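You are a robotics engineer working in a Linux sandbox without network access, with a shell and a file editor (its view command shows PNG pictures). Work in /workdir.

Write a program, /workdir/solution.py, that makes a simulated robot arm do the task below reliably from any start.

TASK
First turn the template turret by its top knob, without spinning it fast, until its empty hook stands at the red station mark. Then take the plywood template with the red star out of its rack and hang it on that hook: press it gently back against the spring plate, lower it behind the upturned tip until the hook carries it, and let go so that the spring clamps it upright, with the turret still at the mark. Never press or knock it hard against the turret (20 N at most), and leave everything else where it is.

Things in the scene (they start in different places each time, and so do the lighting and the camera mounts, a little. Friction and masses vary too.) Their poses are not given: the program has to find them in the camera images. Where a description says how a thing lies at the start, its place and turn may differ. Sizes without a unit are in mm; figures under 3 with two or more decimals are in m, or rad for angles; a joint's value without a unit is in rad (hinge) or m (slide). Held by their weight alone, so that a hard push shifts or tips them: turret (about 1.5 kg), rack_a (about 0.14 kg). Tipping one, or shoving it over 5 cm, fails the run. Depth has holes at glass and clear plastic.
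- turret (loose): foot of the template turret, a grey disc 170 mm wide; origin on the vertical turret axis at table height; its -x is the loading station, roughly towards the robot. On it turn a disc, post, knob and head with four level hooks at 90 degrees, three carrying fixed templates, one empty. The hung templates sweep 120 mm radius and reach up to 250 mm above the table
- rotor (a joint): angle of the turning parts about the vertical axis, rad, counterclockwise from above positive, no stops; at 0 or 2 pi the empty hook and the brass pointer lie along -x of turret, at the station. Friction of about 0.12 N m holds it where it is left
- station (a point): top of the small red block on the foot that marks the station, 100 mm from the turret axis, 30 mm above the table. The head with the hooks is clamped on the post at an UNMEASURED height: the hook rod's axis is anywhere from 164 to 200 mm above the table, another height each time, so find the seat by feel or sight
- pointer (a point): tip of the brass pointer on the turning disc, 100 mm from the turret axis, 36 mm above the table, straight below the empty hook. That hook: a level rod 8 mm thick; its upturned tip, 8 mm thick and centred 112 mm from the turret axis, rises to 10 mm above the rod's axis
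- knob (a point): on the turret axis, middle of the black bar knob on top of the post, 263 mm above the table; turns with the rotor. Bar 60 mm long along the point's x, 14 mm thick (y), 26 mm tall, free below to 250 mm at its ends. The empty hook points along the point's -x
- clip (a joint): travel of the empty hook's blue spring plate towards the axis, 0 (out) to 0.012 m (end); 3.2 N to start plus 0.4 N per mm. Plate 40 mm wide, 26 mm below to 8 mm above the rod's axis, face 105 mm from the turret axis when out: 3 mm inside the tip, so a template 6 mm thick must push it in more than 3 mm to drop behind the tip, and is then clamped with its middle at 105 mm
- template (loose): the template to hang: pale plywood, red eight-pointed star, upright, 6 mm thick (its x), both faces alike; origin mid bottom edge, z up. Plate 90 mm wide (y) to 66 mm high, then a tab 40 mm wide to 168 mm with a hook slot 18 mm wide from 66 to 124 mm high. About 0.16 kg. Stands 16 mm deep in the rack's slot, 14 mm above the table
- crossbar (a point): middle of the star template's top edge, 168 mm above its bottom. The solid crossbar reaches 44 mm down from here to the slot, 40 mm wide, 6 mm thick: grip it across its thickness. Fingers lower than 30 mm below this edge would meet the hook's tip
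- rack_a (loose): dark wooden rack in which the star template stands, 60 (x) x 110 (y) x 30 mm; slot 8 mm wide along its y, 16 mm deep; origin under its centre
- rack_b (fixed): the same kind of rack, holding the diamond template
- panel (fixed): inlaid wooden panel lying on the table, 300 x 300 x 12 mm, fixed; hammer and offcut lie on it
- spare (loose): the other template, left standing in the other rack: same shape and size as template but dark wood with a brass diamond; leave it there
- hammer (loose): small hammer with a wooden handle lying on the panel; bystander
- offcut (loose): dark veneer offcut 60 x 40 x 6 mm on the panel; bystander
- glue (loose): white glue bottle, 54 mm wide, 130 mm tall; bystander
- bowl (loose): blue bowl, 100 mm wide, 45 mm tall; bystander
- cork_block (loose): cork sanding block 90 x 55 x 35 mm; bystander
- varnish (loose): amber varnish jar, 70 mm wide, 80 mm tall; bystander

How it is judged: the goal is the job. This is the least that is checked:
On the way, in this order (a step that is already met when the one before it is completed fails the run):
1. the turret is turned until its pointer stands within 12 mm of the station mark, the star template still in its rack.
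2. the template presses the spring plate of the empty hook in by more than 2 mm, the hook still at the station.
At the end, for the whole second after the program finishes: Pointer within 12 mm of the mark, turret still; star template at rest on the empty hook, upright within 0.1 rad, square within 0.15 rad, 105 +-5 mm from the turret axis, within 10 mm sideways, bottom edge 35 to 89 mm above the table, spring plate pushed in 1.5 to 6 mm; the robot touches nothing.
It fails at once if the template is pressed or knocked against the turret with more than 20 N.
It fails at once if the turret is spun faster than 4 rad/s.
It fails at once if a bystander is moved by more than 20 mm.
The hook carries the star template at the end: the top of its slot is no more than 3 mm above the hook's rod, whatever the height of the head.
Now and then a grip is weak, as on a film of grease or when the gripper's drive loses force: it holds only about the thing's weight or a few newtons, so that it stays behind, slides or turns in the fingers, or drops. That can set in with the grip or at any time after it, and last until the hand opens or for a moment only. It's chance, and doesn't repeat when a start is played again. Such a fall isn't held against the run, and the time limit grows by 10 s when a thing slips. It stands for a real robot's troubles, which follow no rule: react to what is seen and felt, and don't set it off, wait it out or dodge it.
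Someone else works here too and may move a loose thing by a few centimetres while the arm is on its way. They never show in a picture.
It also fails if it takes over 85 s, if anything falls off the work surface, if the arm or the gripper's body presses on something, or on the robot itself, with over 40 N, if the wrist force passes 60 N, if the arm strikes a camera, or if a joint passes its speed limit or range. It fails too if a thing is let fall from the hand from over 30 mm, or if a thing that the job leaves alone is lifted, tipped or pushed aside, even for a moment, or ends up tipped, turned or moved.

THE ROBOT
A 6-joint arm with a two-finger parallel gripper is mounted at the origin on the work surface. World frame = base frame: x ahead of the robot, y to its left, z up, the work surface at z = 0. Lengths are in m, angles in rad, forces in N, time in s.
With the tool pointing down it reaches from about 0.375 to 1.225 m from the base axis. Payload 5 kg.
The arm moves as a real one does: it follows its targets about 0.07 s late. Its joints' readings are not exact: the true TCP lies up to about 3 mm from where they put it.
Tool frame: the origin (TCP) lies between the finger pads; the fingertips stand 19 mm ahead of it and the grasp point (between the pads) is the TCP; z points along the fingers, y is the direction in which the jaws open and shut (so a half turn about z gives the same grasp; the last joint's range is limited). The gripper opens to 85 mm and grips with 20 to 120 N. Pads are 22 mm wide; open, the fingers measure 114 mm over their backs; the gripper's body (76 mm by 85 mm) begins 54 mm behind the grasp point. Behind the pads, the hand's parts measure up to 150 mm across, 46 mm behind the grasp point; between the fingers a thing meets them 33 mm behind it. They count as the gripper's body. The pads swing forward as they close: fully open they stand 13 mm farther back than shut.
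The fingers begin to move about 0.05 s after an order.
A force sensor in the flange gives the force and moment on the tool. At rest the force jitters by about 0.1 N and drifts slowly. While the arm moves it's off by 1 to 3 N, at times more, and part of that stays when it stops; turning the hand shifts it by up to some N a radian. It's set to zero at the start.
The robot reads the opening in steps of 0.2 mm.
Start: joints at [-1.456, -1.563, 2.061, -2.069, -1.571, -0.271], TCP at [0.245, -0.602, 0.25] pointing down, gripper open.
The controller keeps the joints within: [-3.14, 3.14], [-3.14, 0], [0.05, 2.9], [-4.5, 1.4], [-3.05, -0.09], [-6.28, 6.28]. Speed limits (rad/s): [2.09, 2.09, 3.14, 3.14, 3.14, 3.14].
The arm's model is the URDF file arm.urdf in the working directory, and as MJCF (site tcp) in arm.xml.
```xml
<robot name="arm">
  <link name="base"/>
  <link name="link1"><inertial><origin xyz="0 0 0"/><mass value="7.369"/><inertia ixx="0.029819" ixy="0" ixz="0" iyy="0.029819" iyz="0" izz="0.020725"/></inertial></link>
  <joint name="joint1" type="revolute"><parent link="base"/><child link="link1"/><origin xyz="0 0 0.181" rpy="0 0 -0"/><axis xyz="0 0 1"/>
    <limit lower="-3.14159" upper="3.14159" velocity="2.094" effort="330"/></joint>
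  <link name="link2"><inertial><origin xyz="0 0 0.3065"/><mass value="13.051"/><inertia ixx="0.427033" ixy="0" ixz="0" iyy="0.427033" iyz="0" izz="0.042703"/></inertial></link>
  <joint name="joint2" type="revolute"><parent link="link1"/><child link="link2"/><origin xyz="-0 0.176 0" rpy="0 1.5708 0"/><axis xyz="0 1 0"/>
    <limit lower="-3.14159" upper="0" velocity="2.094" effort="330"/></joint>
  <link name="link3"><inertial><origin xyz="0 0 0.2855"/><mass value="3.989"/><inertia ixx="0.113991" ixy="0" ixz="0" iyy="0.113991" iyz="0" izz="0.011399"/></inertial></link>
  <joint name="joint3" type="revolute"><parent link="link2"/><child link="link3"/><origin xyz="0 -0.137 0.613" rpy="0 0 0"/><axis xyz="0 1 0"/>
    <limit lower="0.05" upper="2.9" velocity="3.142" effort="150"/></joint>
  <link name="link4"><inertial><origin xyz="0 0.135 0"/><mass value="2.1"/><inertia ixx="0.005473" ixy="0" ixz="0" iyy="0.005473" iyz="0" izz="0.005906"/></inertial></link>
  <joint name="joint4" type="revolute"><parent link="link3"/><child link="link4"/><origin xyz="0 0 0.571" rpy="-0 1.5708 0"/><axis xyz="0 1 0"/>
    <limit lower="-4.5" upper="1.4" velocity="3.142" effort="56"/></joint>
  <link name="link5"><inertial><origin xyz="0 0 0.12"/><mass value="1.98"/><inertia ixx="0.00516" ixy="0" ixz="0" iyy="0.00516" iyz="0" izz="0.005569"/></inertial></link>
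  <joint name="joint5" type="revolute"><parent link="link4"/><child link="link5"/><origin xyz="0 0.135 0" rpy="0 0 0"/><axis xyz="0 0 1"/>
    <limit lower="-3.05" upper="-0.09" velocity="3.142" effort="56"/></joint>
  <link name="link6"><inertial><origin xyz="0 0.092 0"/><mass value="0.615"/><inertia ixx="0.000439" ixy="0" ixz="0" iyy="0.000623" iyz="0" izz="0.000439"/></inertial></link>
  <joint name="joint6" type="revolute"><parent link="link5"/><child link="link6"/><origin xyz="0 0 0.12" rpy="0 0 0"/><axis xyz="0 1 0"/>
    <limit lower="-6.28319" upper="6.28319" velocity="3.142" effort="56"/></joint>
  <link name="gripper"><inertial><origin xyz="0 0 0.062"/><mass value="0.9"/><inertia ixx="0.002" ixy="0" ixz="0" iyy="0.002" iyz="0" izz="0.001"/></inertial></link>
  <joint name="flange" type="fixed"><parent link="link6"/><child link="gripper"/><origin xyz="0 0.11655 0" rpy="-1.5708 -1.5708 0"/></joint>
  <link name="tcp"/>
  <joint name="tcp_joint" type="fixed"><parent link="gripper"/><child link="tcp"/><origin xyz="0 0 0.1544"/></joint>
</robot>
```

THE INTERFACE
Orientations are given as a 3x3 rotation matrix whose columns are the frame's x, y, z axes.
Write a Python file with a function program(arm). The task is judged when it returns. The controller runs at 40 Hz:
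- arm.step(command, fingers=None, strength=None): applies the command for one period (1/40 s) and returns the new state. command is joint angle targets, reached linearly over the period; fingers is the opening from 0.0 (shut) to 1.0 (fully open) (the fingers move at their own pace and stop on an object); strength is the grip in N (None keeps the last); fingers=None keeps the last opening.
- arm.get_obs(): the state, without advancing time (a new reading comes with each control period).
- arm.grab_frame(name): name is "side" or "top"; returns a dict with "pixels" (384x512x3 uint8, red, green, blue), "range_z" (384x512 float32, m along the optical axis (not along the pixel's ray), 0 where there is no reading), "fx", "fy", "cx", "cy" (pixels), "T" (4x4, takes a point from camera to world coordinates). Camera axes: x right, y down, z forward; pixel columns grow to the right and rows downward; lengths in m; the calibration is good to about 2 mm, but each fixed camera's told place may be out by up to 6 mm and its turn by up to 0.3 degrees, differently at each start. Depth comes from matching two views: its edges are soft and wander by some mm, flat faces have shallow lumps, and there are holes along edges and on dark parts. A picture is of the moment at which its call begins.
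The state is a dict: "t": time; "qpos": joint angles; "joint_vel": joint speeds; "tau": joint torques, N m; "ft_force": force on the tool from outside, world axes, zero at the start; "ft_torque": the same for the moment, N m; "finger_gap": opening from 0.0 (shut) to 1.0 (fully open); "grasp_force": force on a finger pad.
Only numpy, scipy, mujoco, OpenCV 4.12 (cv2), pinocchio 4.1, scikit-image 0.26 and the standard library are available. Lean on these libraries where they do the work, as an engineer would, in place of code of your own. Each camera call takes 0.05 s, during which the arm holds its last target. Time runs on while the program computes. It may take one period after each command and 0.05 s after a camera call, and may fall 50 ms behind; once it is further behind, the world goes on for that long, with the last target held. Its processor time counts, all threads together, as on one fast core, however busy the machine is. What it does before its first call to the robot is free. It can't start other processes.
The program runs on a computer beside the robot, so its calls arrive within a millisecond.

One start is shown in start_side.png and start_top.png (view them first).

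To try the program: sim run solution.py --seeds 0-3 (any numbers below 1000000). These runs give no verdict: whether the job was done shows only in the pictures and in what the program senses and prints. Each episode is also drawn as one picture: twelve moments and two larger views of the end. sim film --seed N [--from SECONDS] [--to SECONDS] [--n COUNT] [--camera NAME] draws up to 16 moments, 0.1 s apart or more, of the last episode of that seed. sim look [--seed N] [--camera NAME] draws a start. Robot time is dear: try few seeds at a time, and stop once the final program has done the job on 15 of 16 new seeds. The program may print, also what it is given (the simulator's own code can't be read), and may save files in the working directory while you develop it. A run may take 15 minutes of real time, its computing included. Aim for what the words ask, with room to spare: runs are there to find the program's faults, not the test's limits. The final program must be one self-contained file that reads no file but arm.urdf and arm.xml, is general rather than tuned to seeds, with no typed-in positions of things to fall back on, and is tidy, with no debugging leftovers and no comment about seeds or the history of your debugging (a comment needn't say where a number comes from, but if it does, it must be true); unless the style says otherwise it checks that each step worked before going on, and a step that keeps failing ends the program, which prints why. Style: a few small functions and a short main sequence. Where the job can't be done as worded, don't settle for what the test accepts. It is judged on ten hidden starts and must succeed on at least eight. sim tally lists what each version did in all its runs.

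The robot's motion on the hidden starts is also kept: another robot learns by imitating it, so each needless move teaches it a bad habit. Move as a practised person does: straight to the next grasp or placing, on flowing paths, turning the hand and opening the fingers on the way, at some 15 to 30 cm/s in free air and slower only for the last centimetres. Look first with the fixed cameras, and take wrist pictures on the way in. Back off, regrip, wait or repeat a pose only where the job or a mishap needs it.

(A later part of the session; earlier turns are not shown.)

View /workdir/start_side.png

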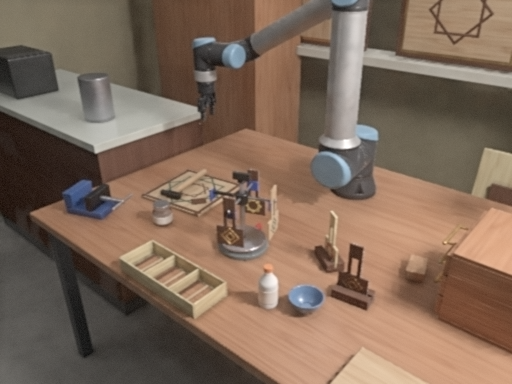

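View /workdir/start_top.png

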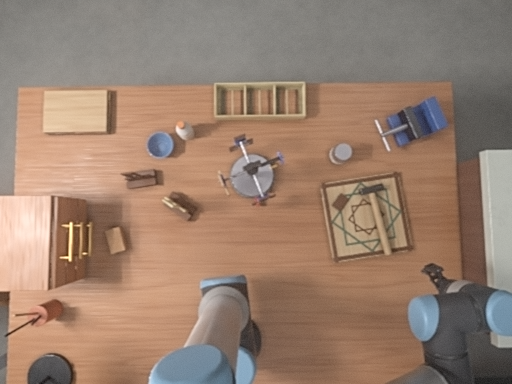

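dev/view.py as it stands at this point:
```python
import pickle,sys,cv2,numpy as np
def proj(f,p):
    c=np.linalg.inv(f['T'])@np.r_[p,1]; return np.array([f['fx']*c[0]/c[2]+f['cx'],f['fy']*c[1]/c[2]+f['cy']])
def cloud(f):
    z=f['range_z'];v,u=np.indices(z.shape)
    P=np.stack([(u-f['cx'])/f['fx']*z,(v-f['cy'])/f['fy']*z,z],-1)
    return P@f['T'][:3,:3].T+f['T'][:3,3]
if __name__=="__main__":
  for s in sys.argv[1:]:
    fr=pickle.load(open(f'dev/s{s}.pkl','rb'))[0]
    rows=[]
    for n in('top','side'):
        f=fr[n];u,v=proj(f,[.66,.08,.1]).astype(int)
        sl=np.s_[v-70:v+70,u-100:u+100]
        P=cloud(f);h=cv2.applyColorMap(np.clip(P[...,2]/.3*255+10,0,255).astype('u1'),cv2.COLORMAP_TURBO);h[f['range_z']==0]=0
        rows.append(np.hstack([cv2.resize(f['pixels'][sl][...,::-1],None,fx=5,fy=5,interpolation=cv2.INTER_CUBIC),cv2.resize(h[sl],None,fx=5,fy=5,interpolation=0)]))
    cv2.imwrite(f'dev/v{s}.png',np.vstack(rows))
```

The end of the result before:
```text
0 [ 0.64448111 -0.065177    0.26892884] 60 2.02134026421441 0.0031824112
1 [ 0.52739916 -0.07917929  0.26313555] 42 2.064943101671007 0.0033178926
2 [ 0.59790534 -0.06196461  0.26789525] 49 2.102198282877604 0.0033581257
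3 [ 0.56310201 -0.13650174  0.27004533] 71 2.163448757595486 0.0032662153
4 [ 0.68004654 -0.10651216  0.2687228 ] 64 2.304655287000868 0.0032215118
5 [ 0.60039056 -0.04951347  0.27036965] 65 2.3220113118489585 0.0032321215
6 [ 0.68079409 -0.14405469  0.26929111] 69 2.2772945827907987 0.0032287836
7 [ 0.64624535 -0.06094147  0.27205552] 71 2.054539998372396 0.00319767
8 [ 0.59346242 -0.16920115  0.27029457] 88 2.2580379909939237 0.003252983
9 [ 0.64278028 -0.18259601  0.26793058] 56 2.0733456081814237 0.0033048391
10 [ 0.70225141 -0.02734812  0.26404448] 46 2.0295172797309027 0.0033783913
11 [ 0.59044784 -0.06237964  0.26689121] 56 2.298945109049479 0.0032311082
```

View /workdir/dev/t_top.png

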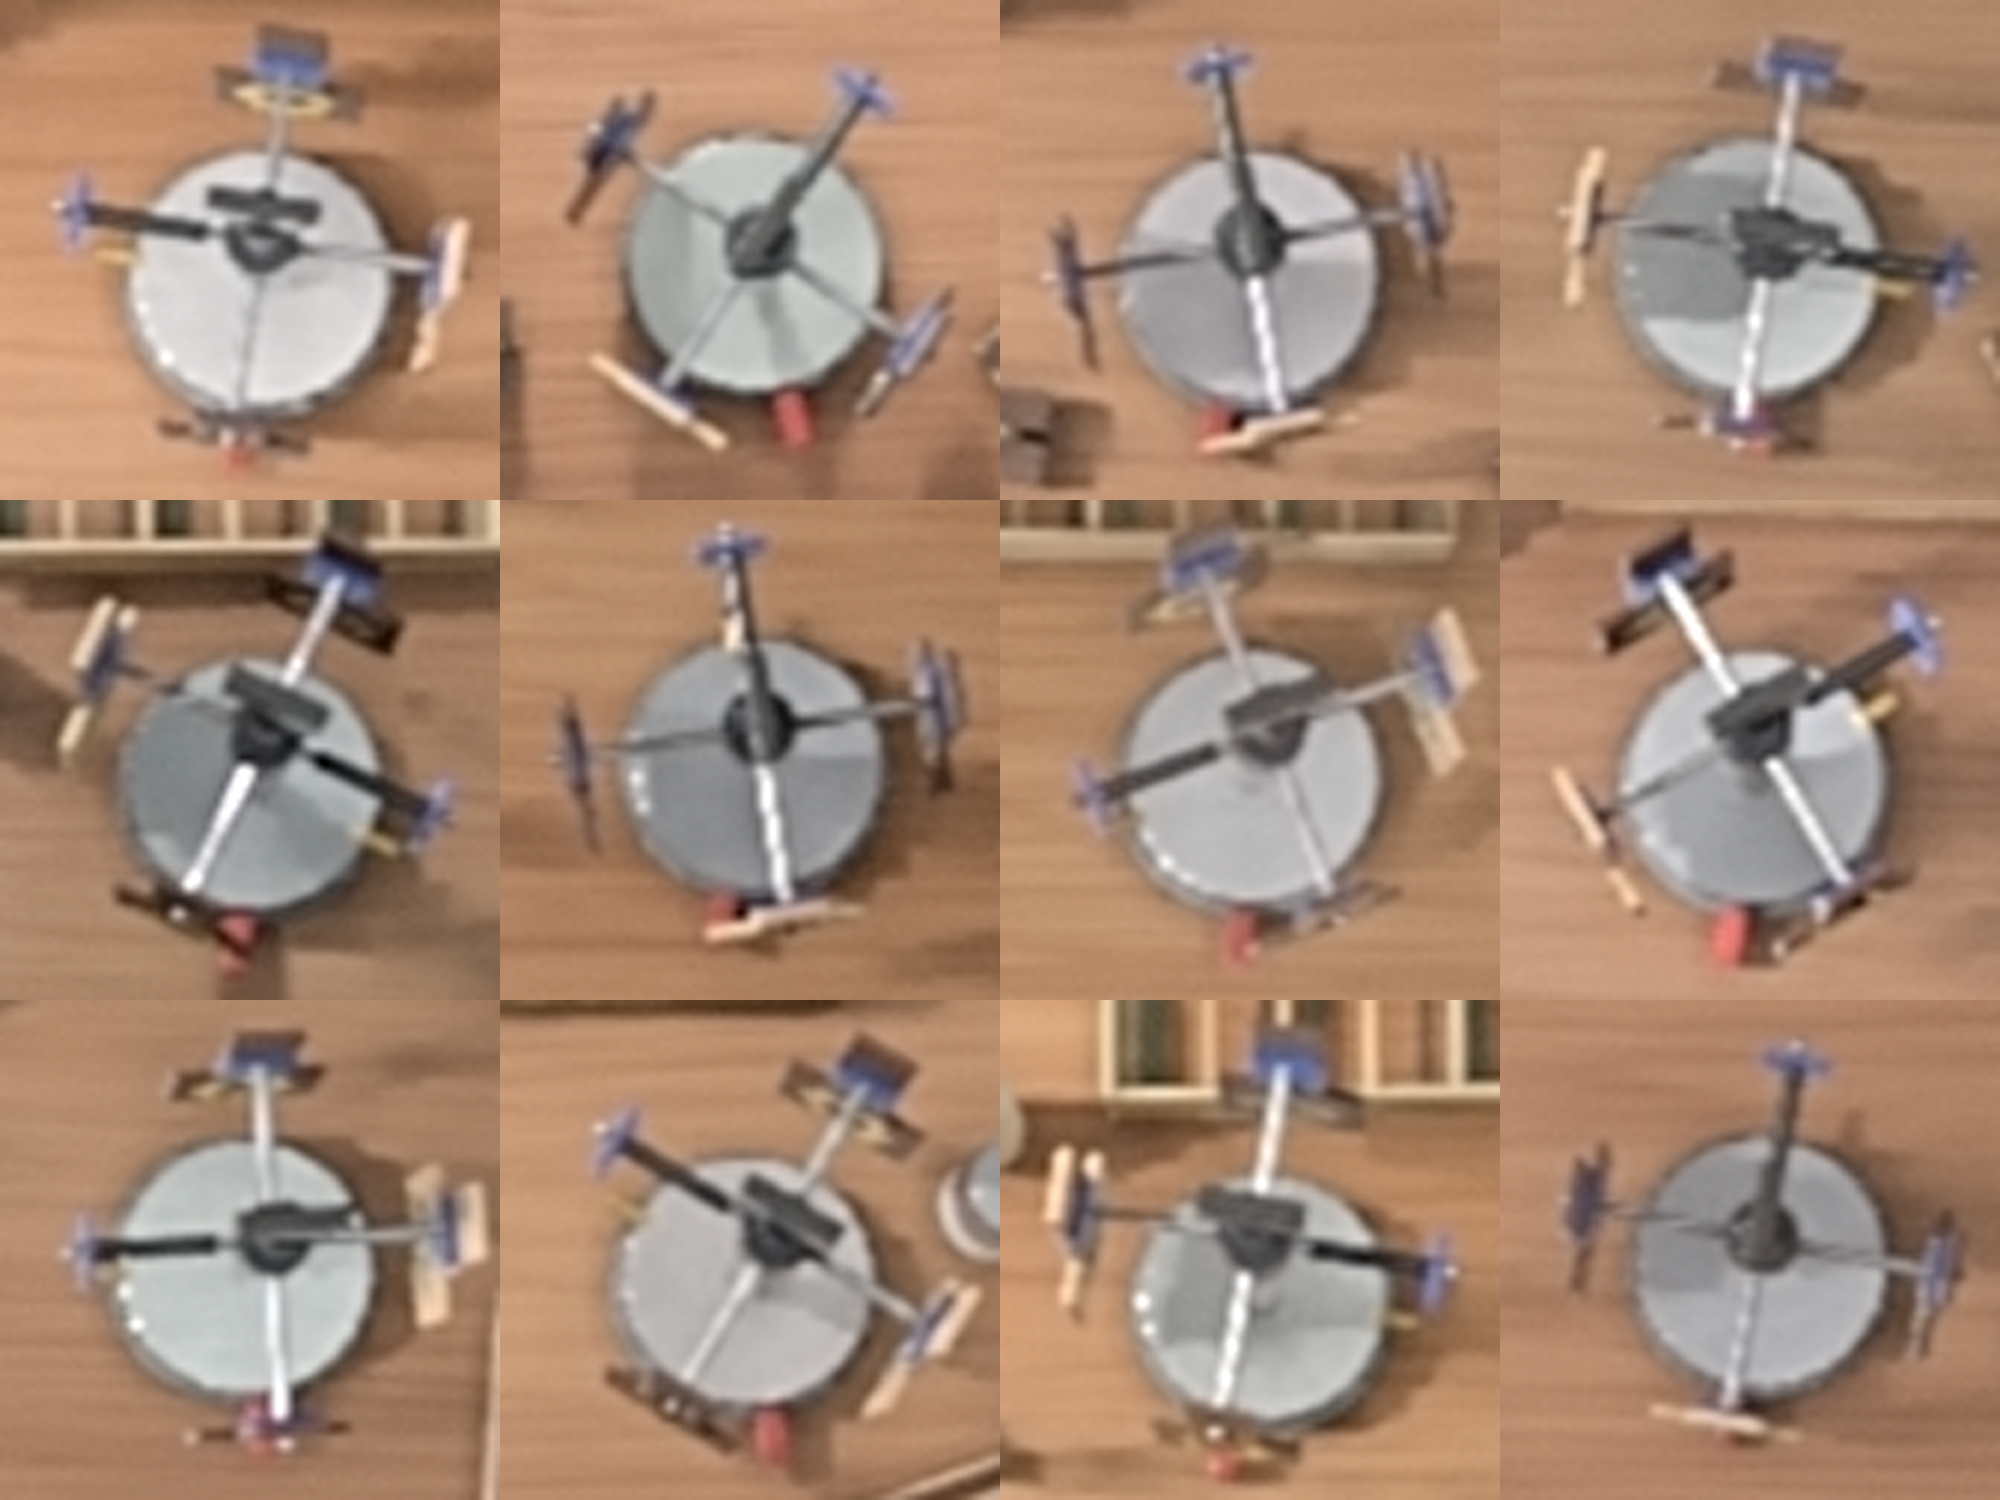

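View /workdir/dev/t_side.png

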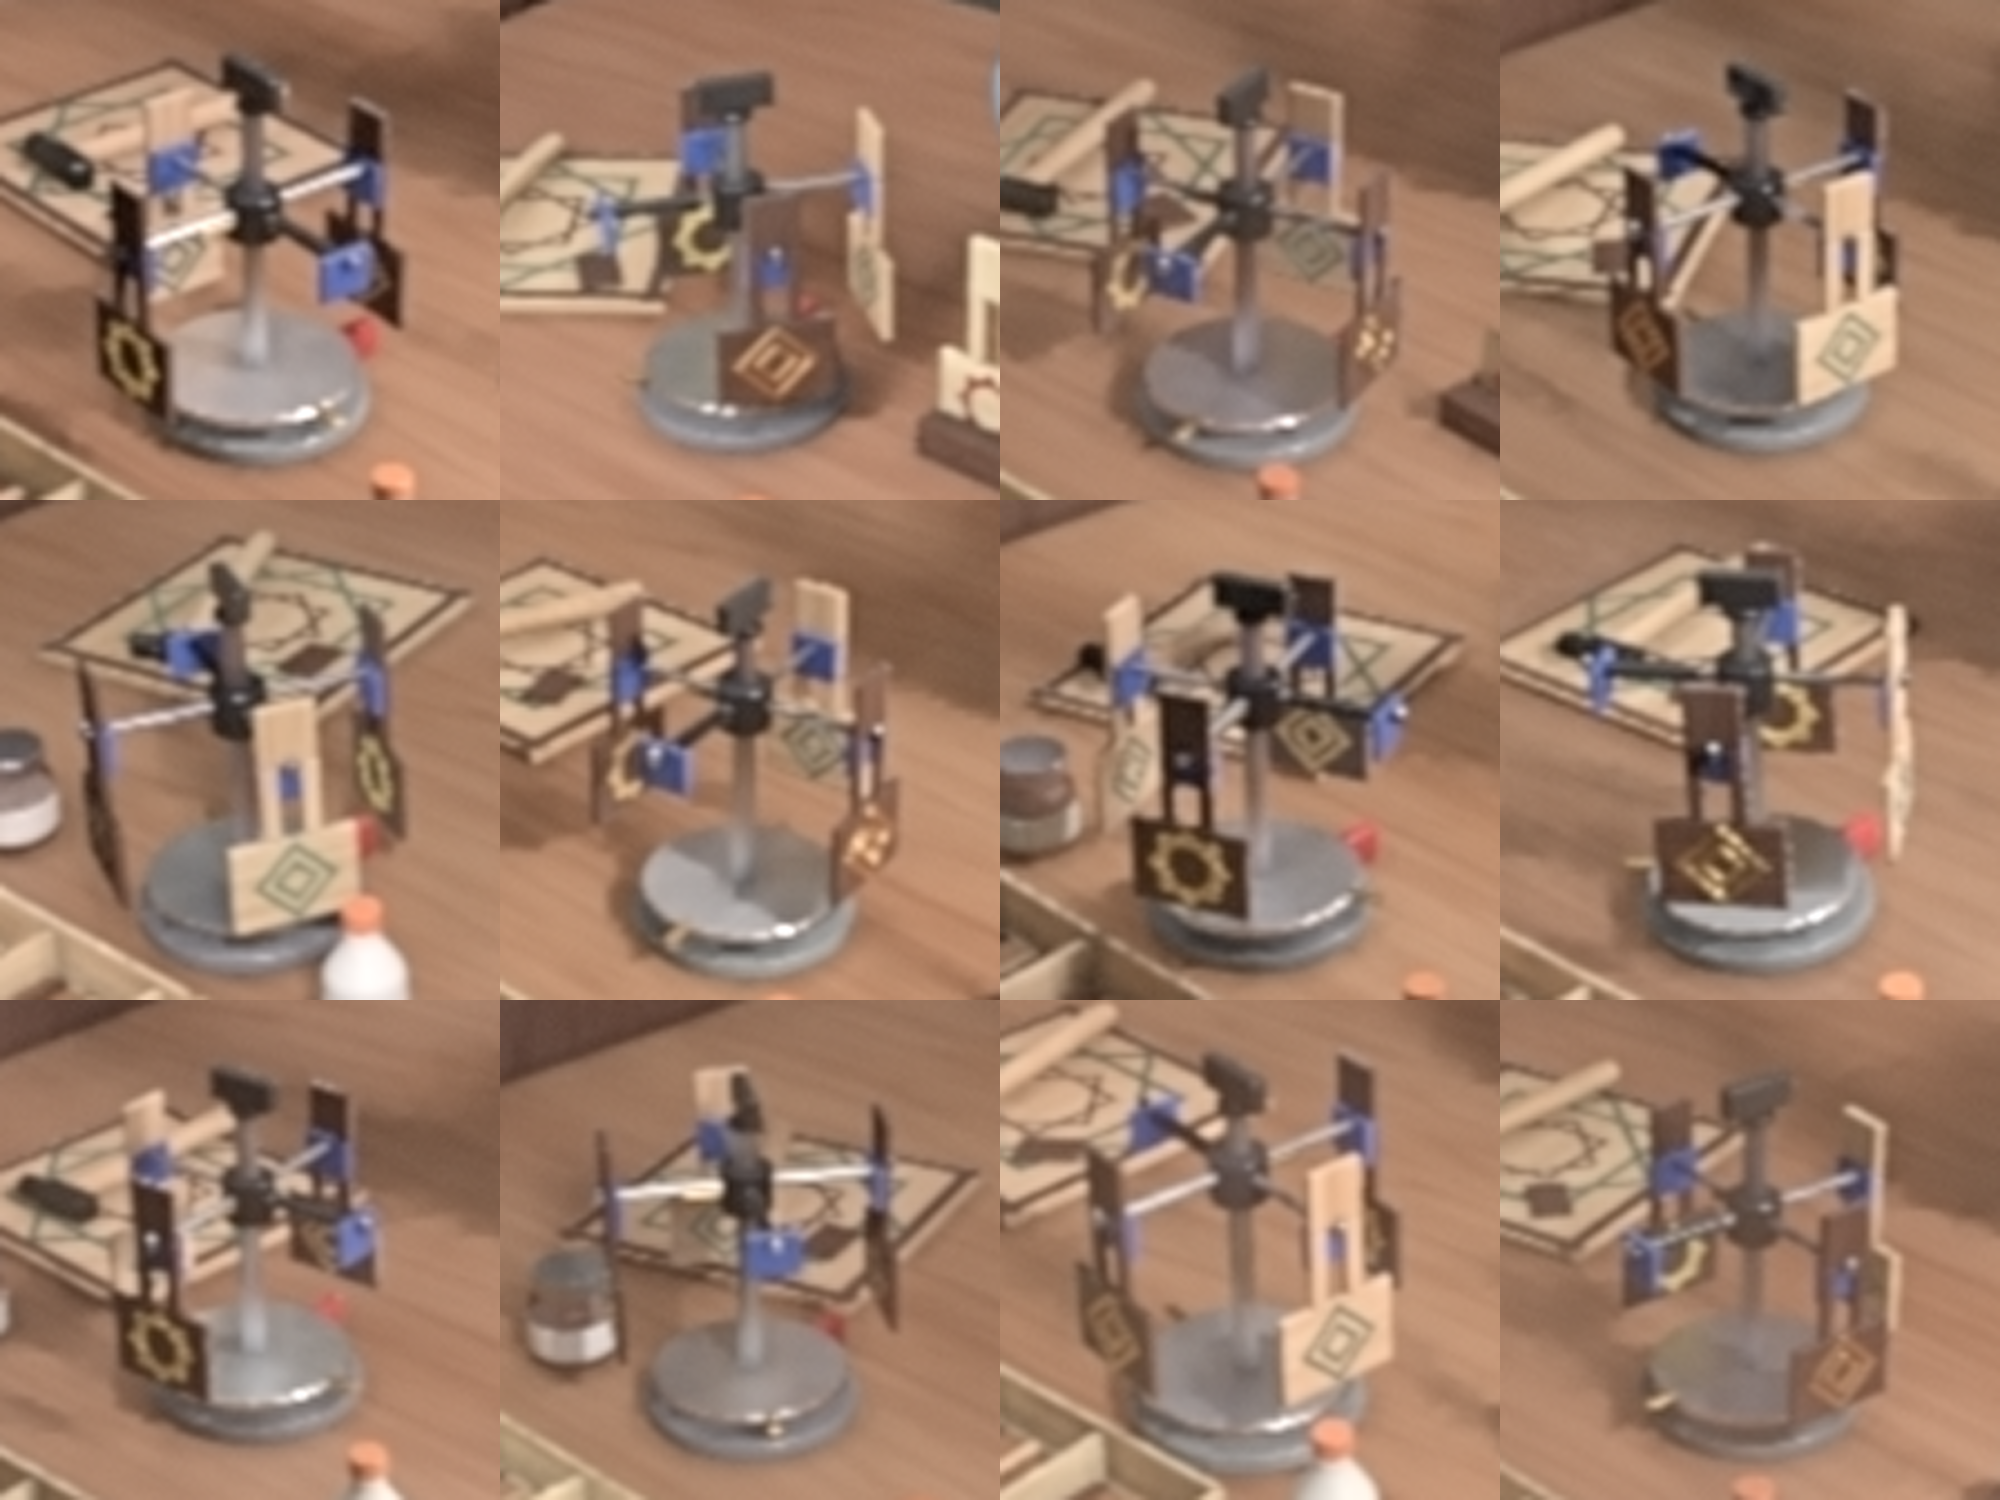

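```bash
cd /workdir; cat > dev/lvl.py <<'E'
import sys;sys.path.insert(0,'dev')
from view import *
np.set_printoptions(precision=2,suppress=True,linewidth=160)
ims=[]
for s in range(12):
    frs=pickle.load(open(f'dev/s{s}.pkl','rb'));out=[]
    for n in('top','side'):
      for k in (0,1):
        f=frs[k][n];P=cloud(f);m=(f['range_z']>0)&(abs(P[...,2])<.025)&(P[...,0]>.1)&(P[...,0]<1)&(abs(P[...,1])<.7)
        Q=P[m];A=np.c_[Q[:,:2]-[.6,0],np.ones(len(Q))];w=np.ones(len(Q),bool)
        for t in(.012,.008,.007,.007):
            c=np.linalg.lstsq(A[w],Q[w,2],rcond=None)[0];w=abs(A@c-Q[:,2])<t
        out.append(c*1000)
      if s<3:
        r=P[...,2]-(P[...,:2]-[.6,0])@c[:2]-c[2]
        ims.append(cv2.applyColorMap(np.clip(cv2.GaussianBlur(r,(0,0),1.5)*1000*16+128,0,255).astype('u1'),cv2.COLORMAP_TURBO))
    print(s,*out)
cv2.imwrite('dev/o.png',np.vstack([np.hstack(ims[0::2]),np.hstack(ims[1::2])]))
t=[]
for s in range(12):
    f=pickle.load(open(f'dev/s{s}.pkl','rb'))[0]
    row=[]
    for n,(a,b) in(('top',(55,75)),('side',(55,75))):
        u,v=proj(f[n],[.53,.27,.08]).astype(int);row.append(cv2.resize(f[n]['pixels'][v-a:v+a,u-b:u+b,::-1],None,fx=3.3,fy=3.3,interpolation=cv2.INTER_CUBIC))
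    t.append(np.vstack(row))
cv2.imwrite('dev/o2.png',np.vstack([np.hstack(t[i*4:i*4+4]) for i in range(3)]))
E
python dev/lvl.py
```

View /workdir/dev/o.png

View /workdir/dev/o2.png

```text
0 [0.33 1.16 0.5 ] [0.19 0.93 0.55] [-4.3   3.14 -3.79] [-4.36  2.06 -3.31]
1 [-0.58  4.99 -5.61] [-0.52  4.79 -5.57] [-4.81 -2.19  1.48] [-4.65 -1.76  1.24]
2 [-1.64 -0.54 -0.4 ] [-1.41 -0.29 -0.46] [-4.24  2.43 -0.8 ] [-3.17  3.2  -0.7 ]
3 [ 0.1  -3.89  4.89] [-0.17 -3.6   4.97] [-1.39 -5.28  0.73] [-0.68 -5.01  0.59]
4 [-0.62 -0.15  3.2 ] [-0.41  0.03  3.32] [ 1.04  2.1  -7.22] [ 0.43  2.   -7.14]
5 [ 3.1  -0.33  3.63] [ 2.6  -0.08  3.56] [ 3.32 -0.17 -8.83] [ 1.52  0.14 -8.57]
6 [ 1.54 -5.01  2.81] [ 0.84 -4.75  2.86] [ 4.67 -1.12 -2.95] [ 5.23 -2.5  -2.69]
7 [ 3.55 -1.13  5.76] [ 3.53 -1.15  5.64] [-0.55 -1.09  1.06] [-0.52 -0.75  0.93]
8 [ 0.77 -0.78  1.57] [ 0.62 -0.49  1.49] [-1.76 -2.36  7.45] [-2.13 -3.46  7.73]
9 [ 1.38 -1.08  1.21] [ 1.03 -1.26  1.14] [-2.36  3.65 -9.79] [-2.89  3.54 -9.55]
10 [-3.45 -1.82 -6.92] [-2.74 -1.33 -6.8 ] [-0.5   0.75  4.57] [-0.87  0.19  4.96]
11 [-1.46  3.09  2.36] [-1.96  3.33  2.31] [-3.92  3.59 -0.03] [-4.58  3.16  0.21]
```

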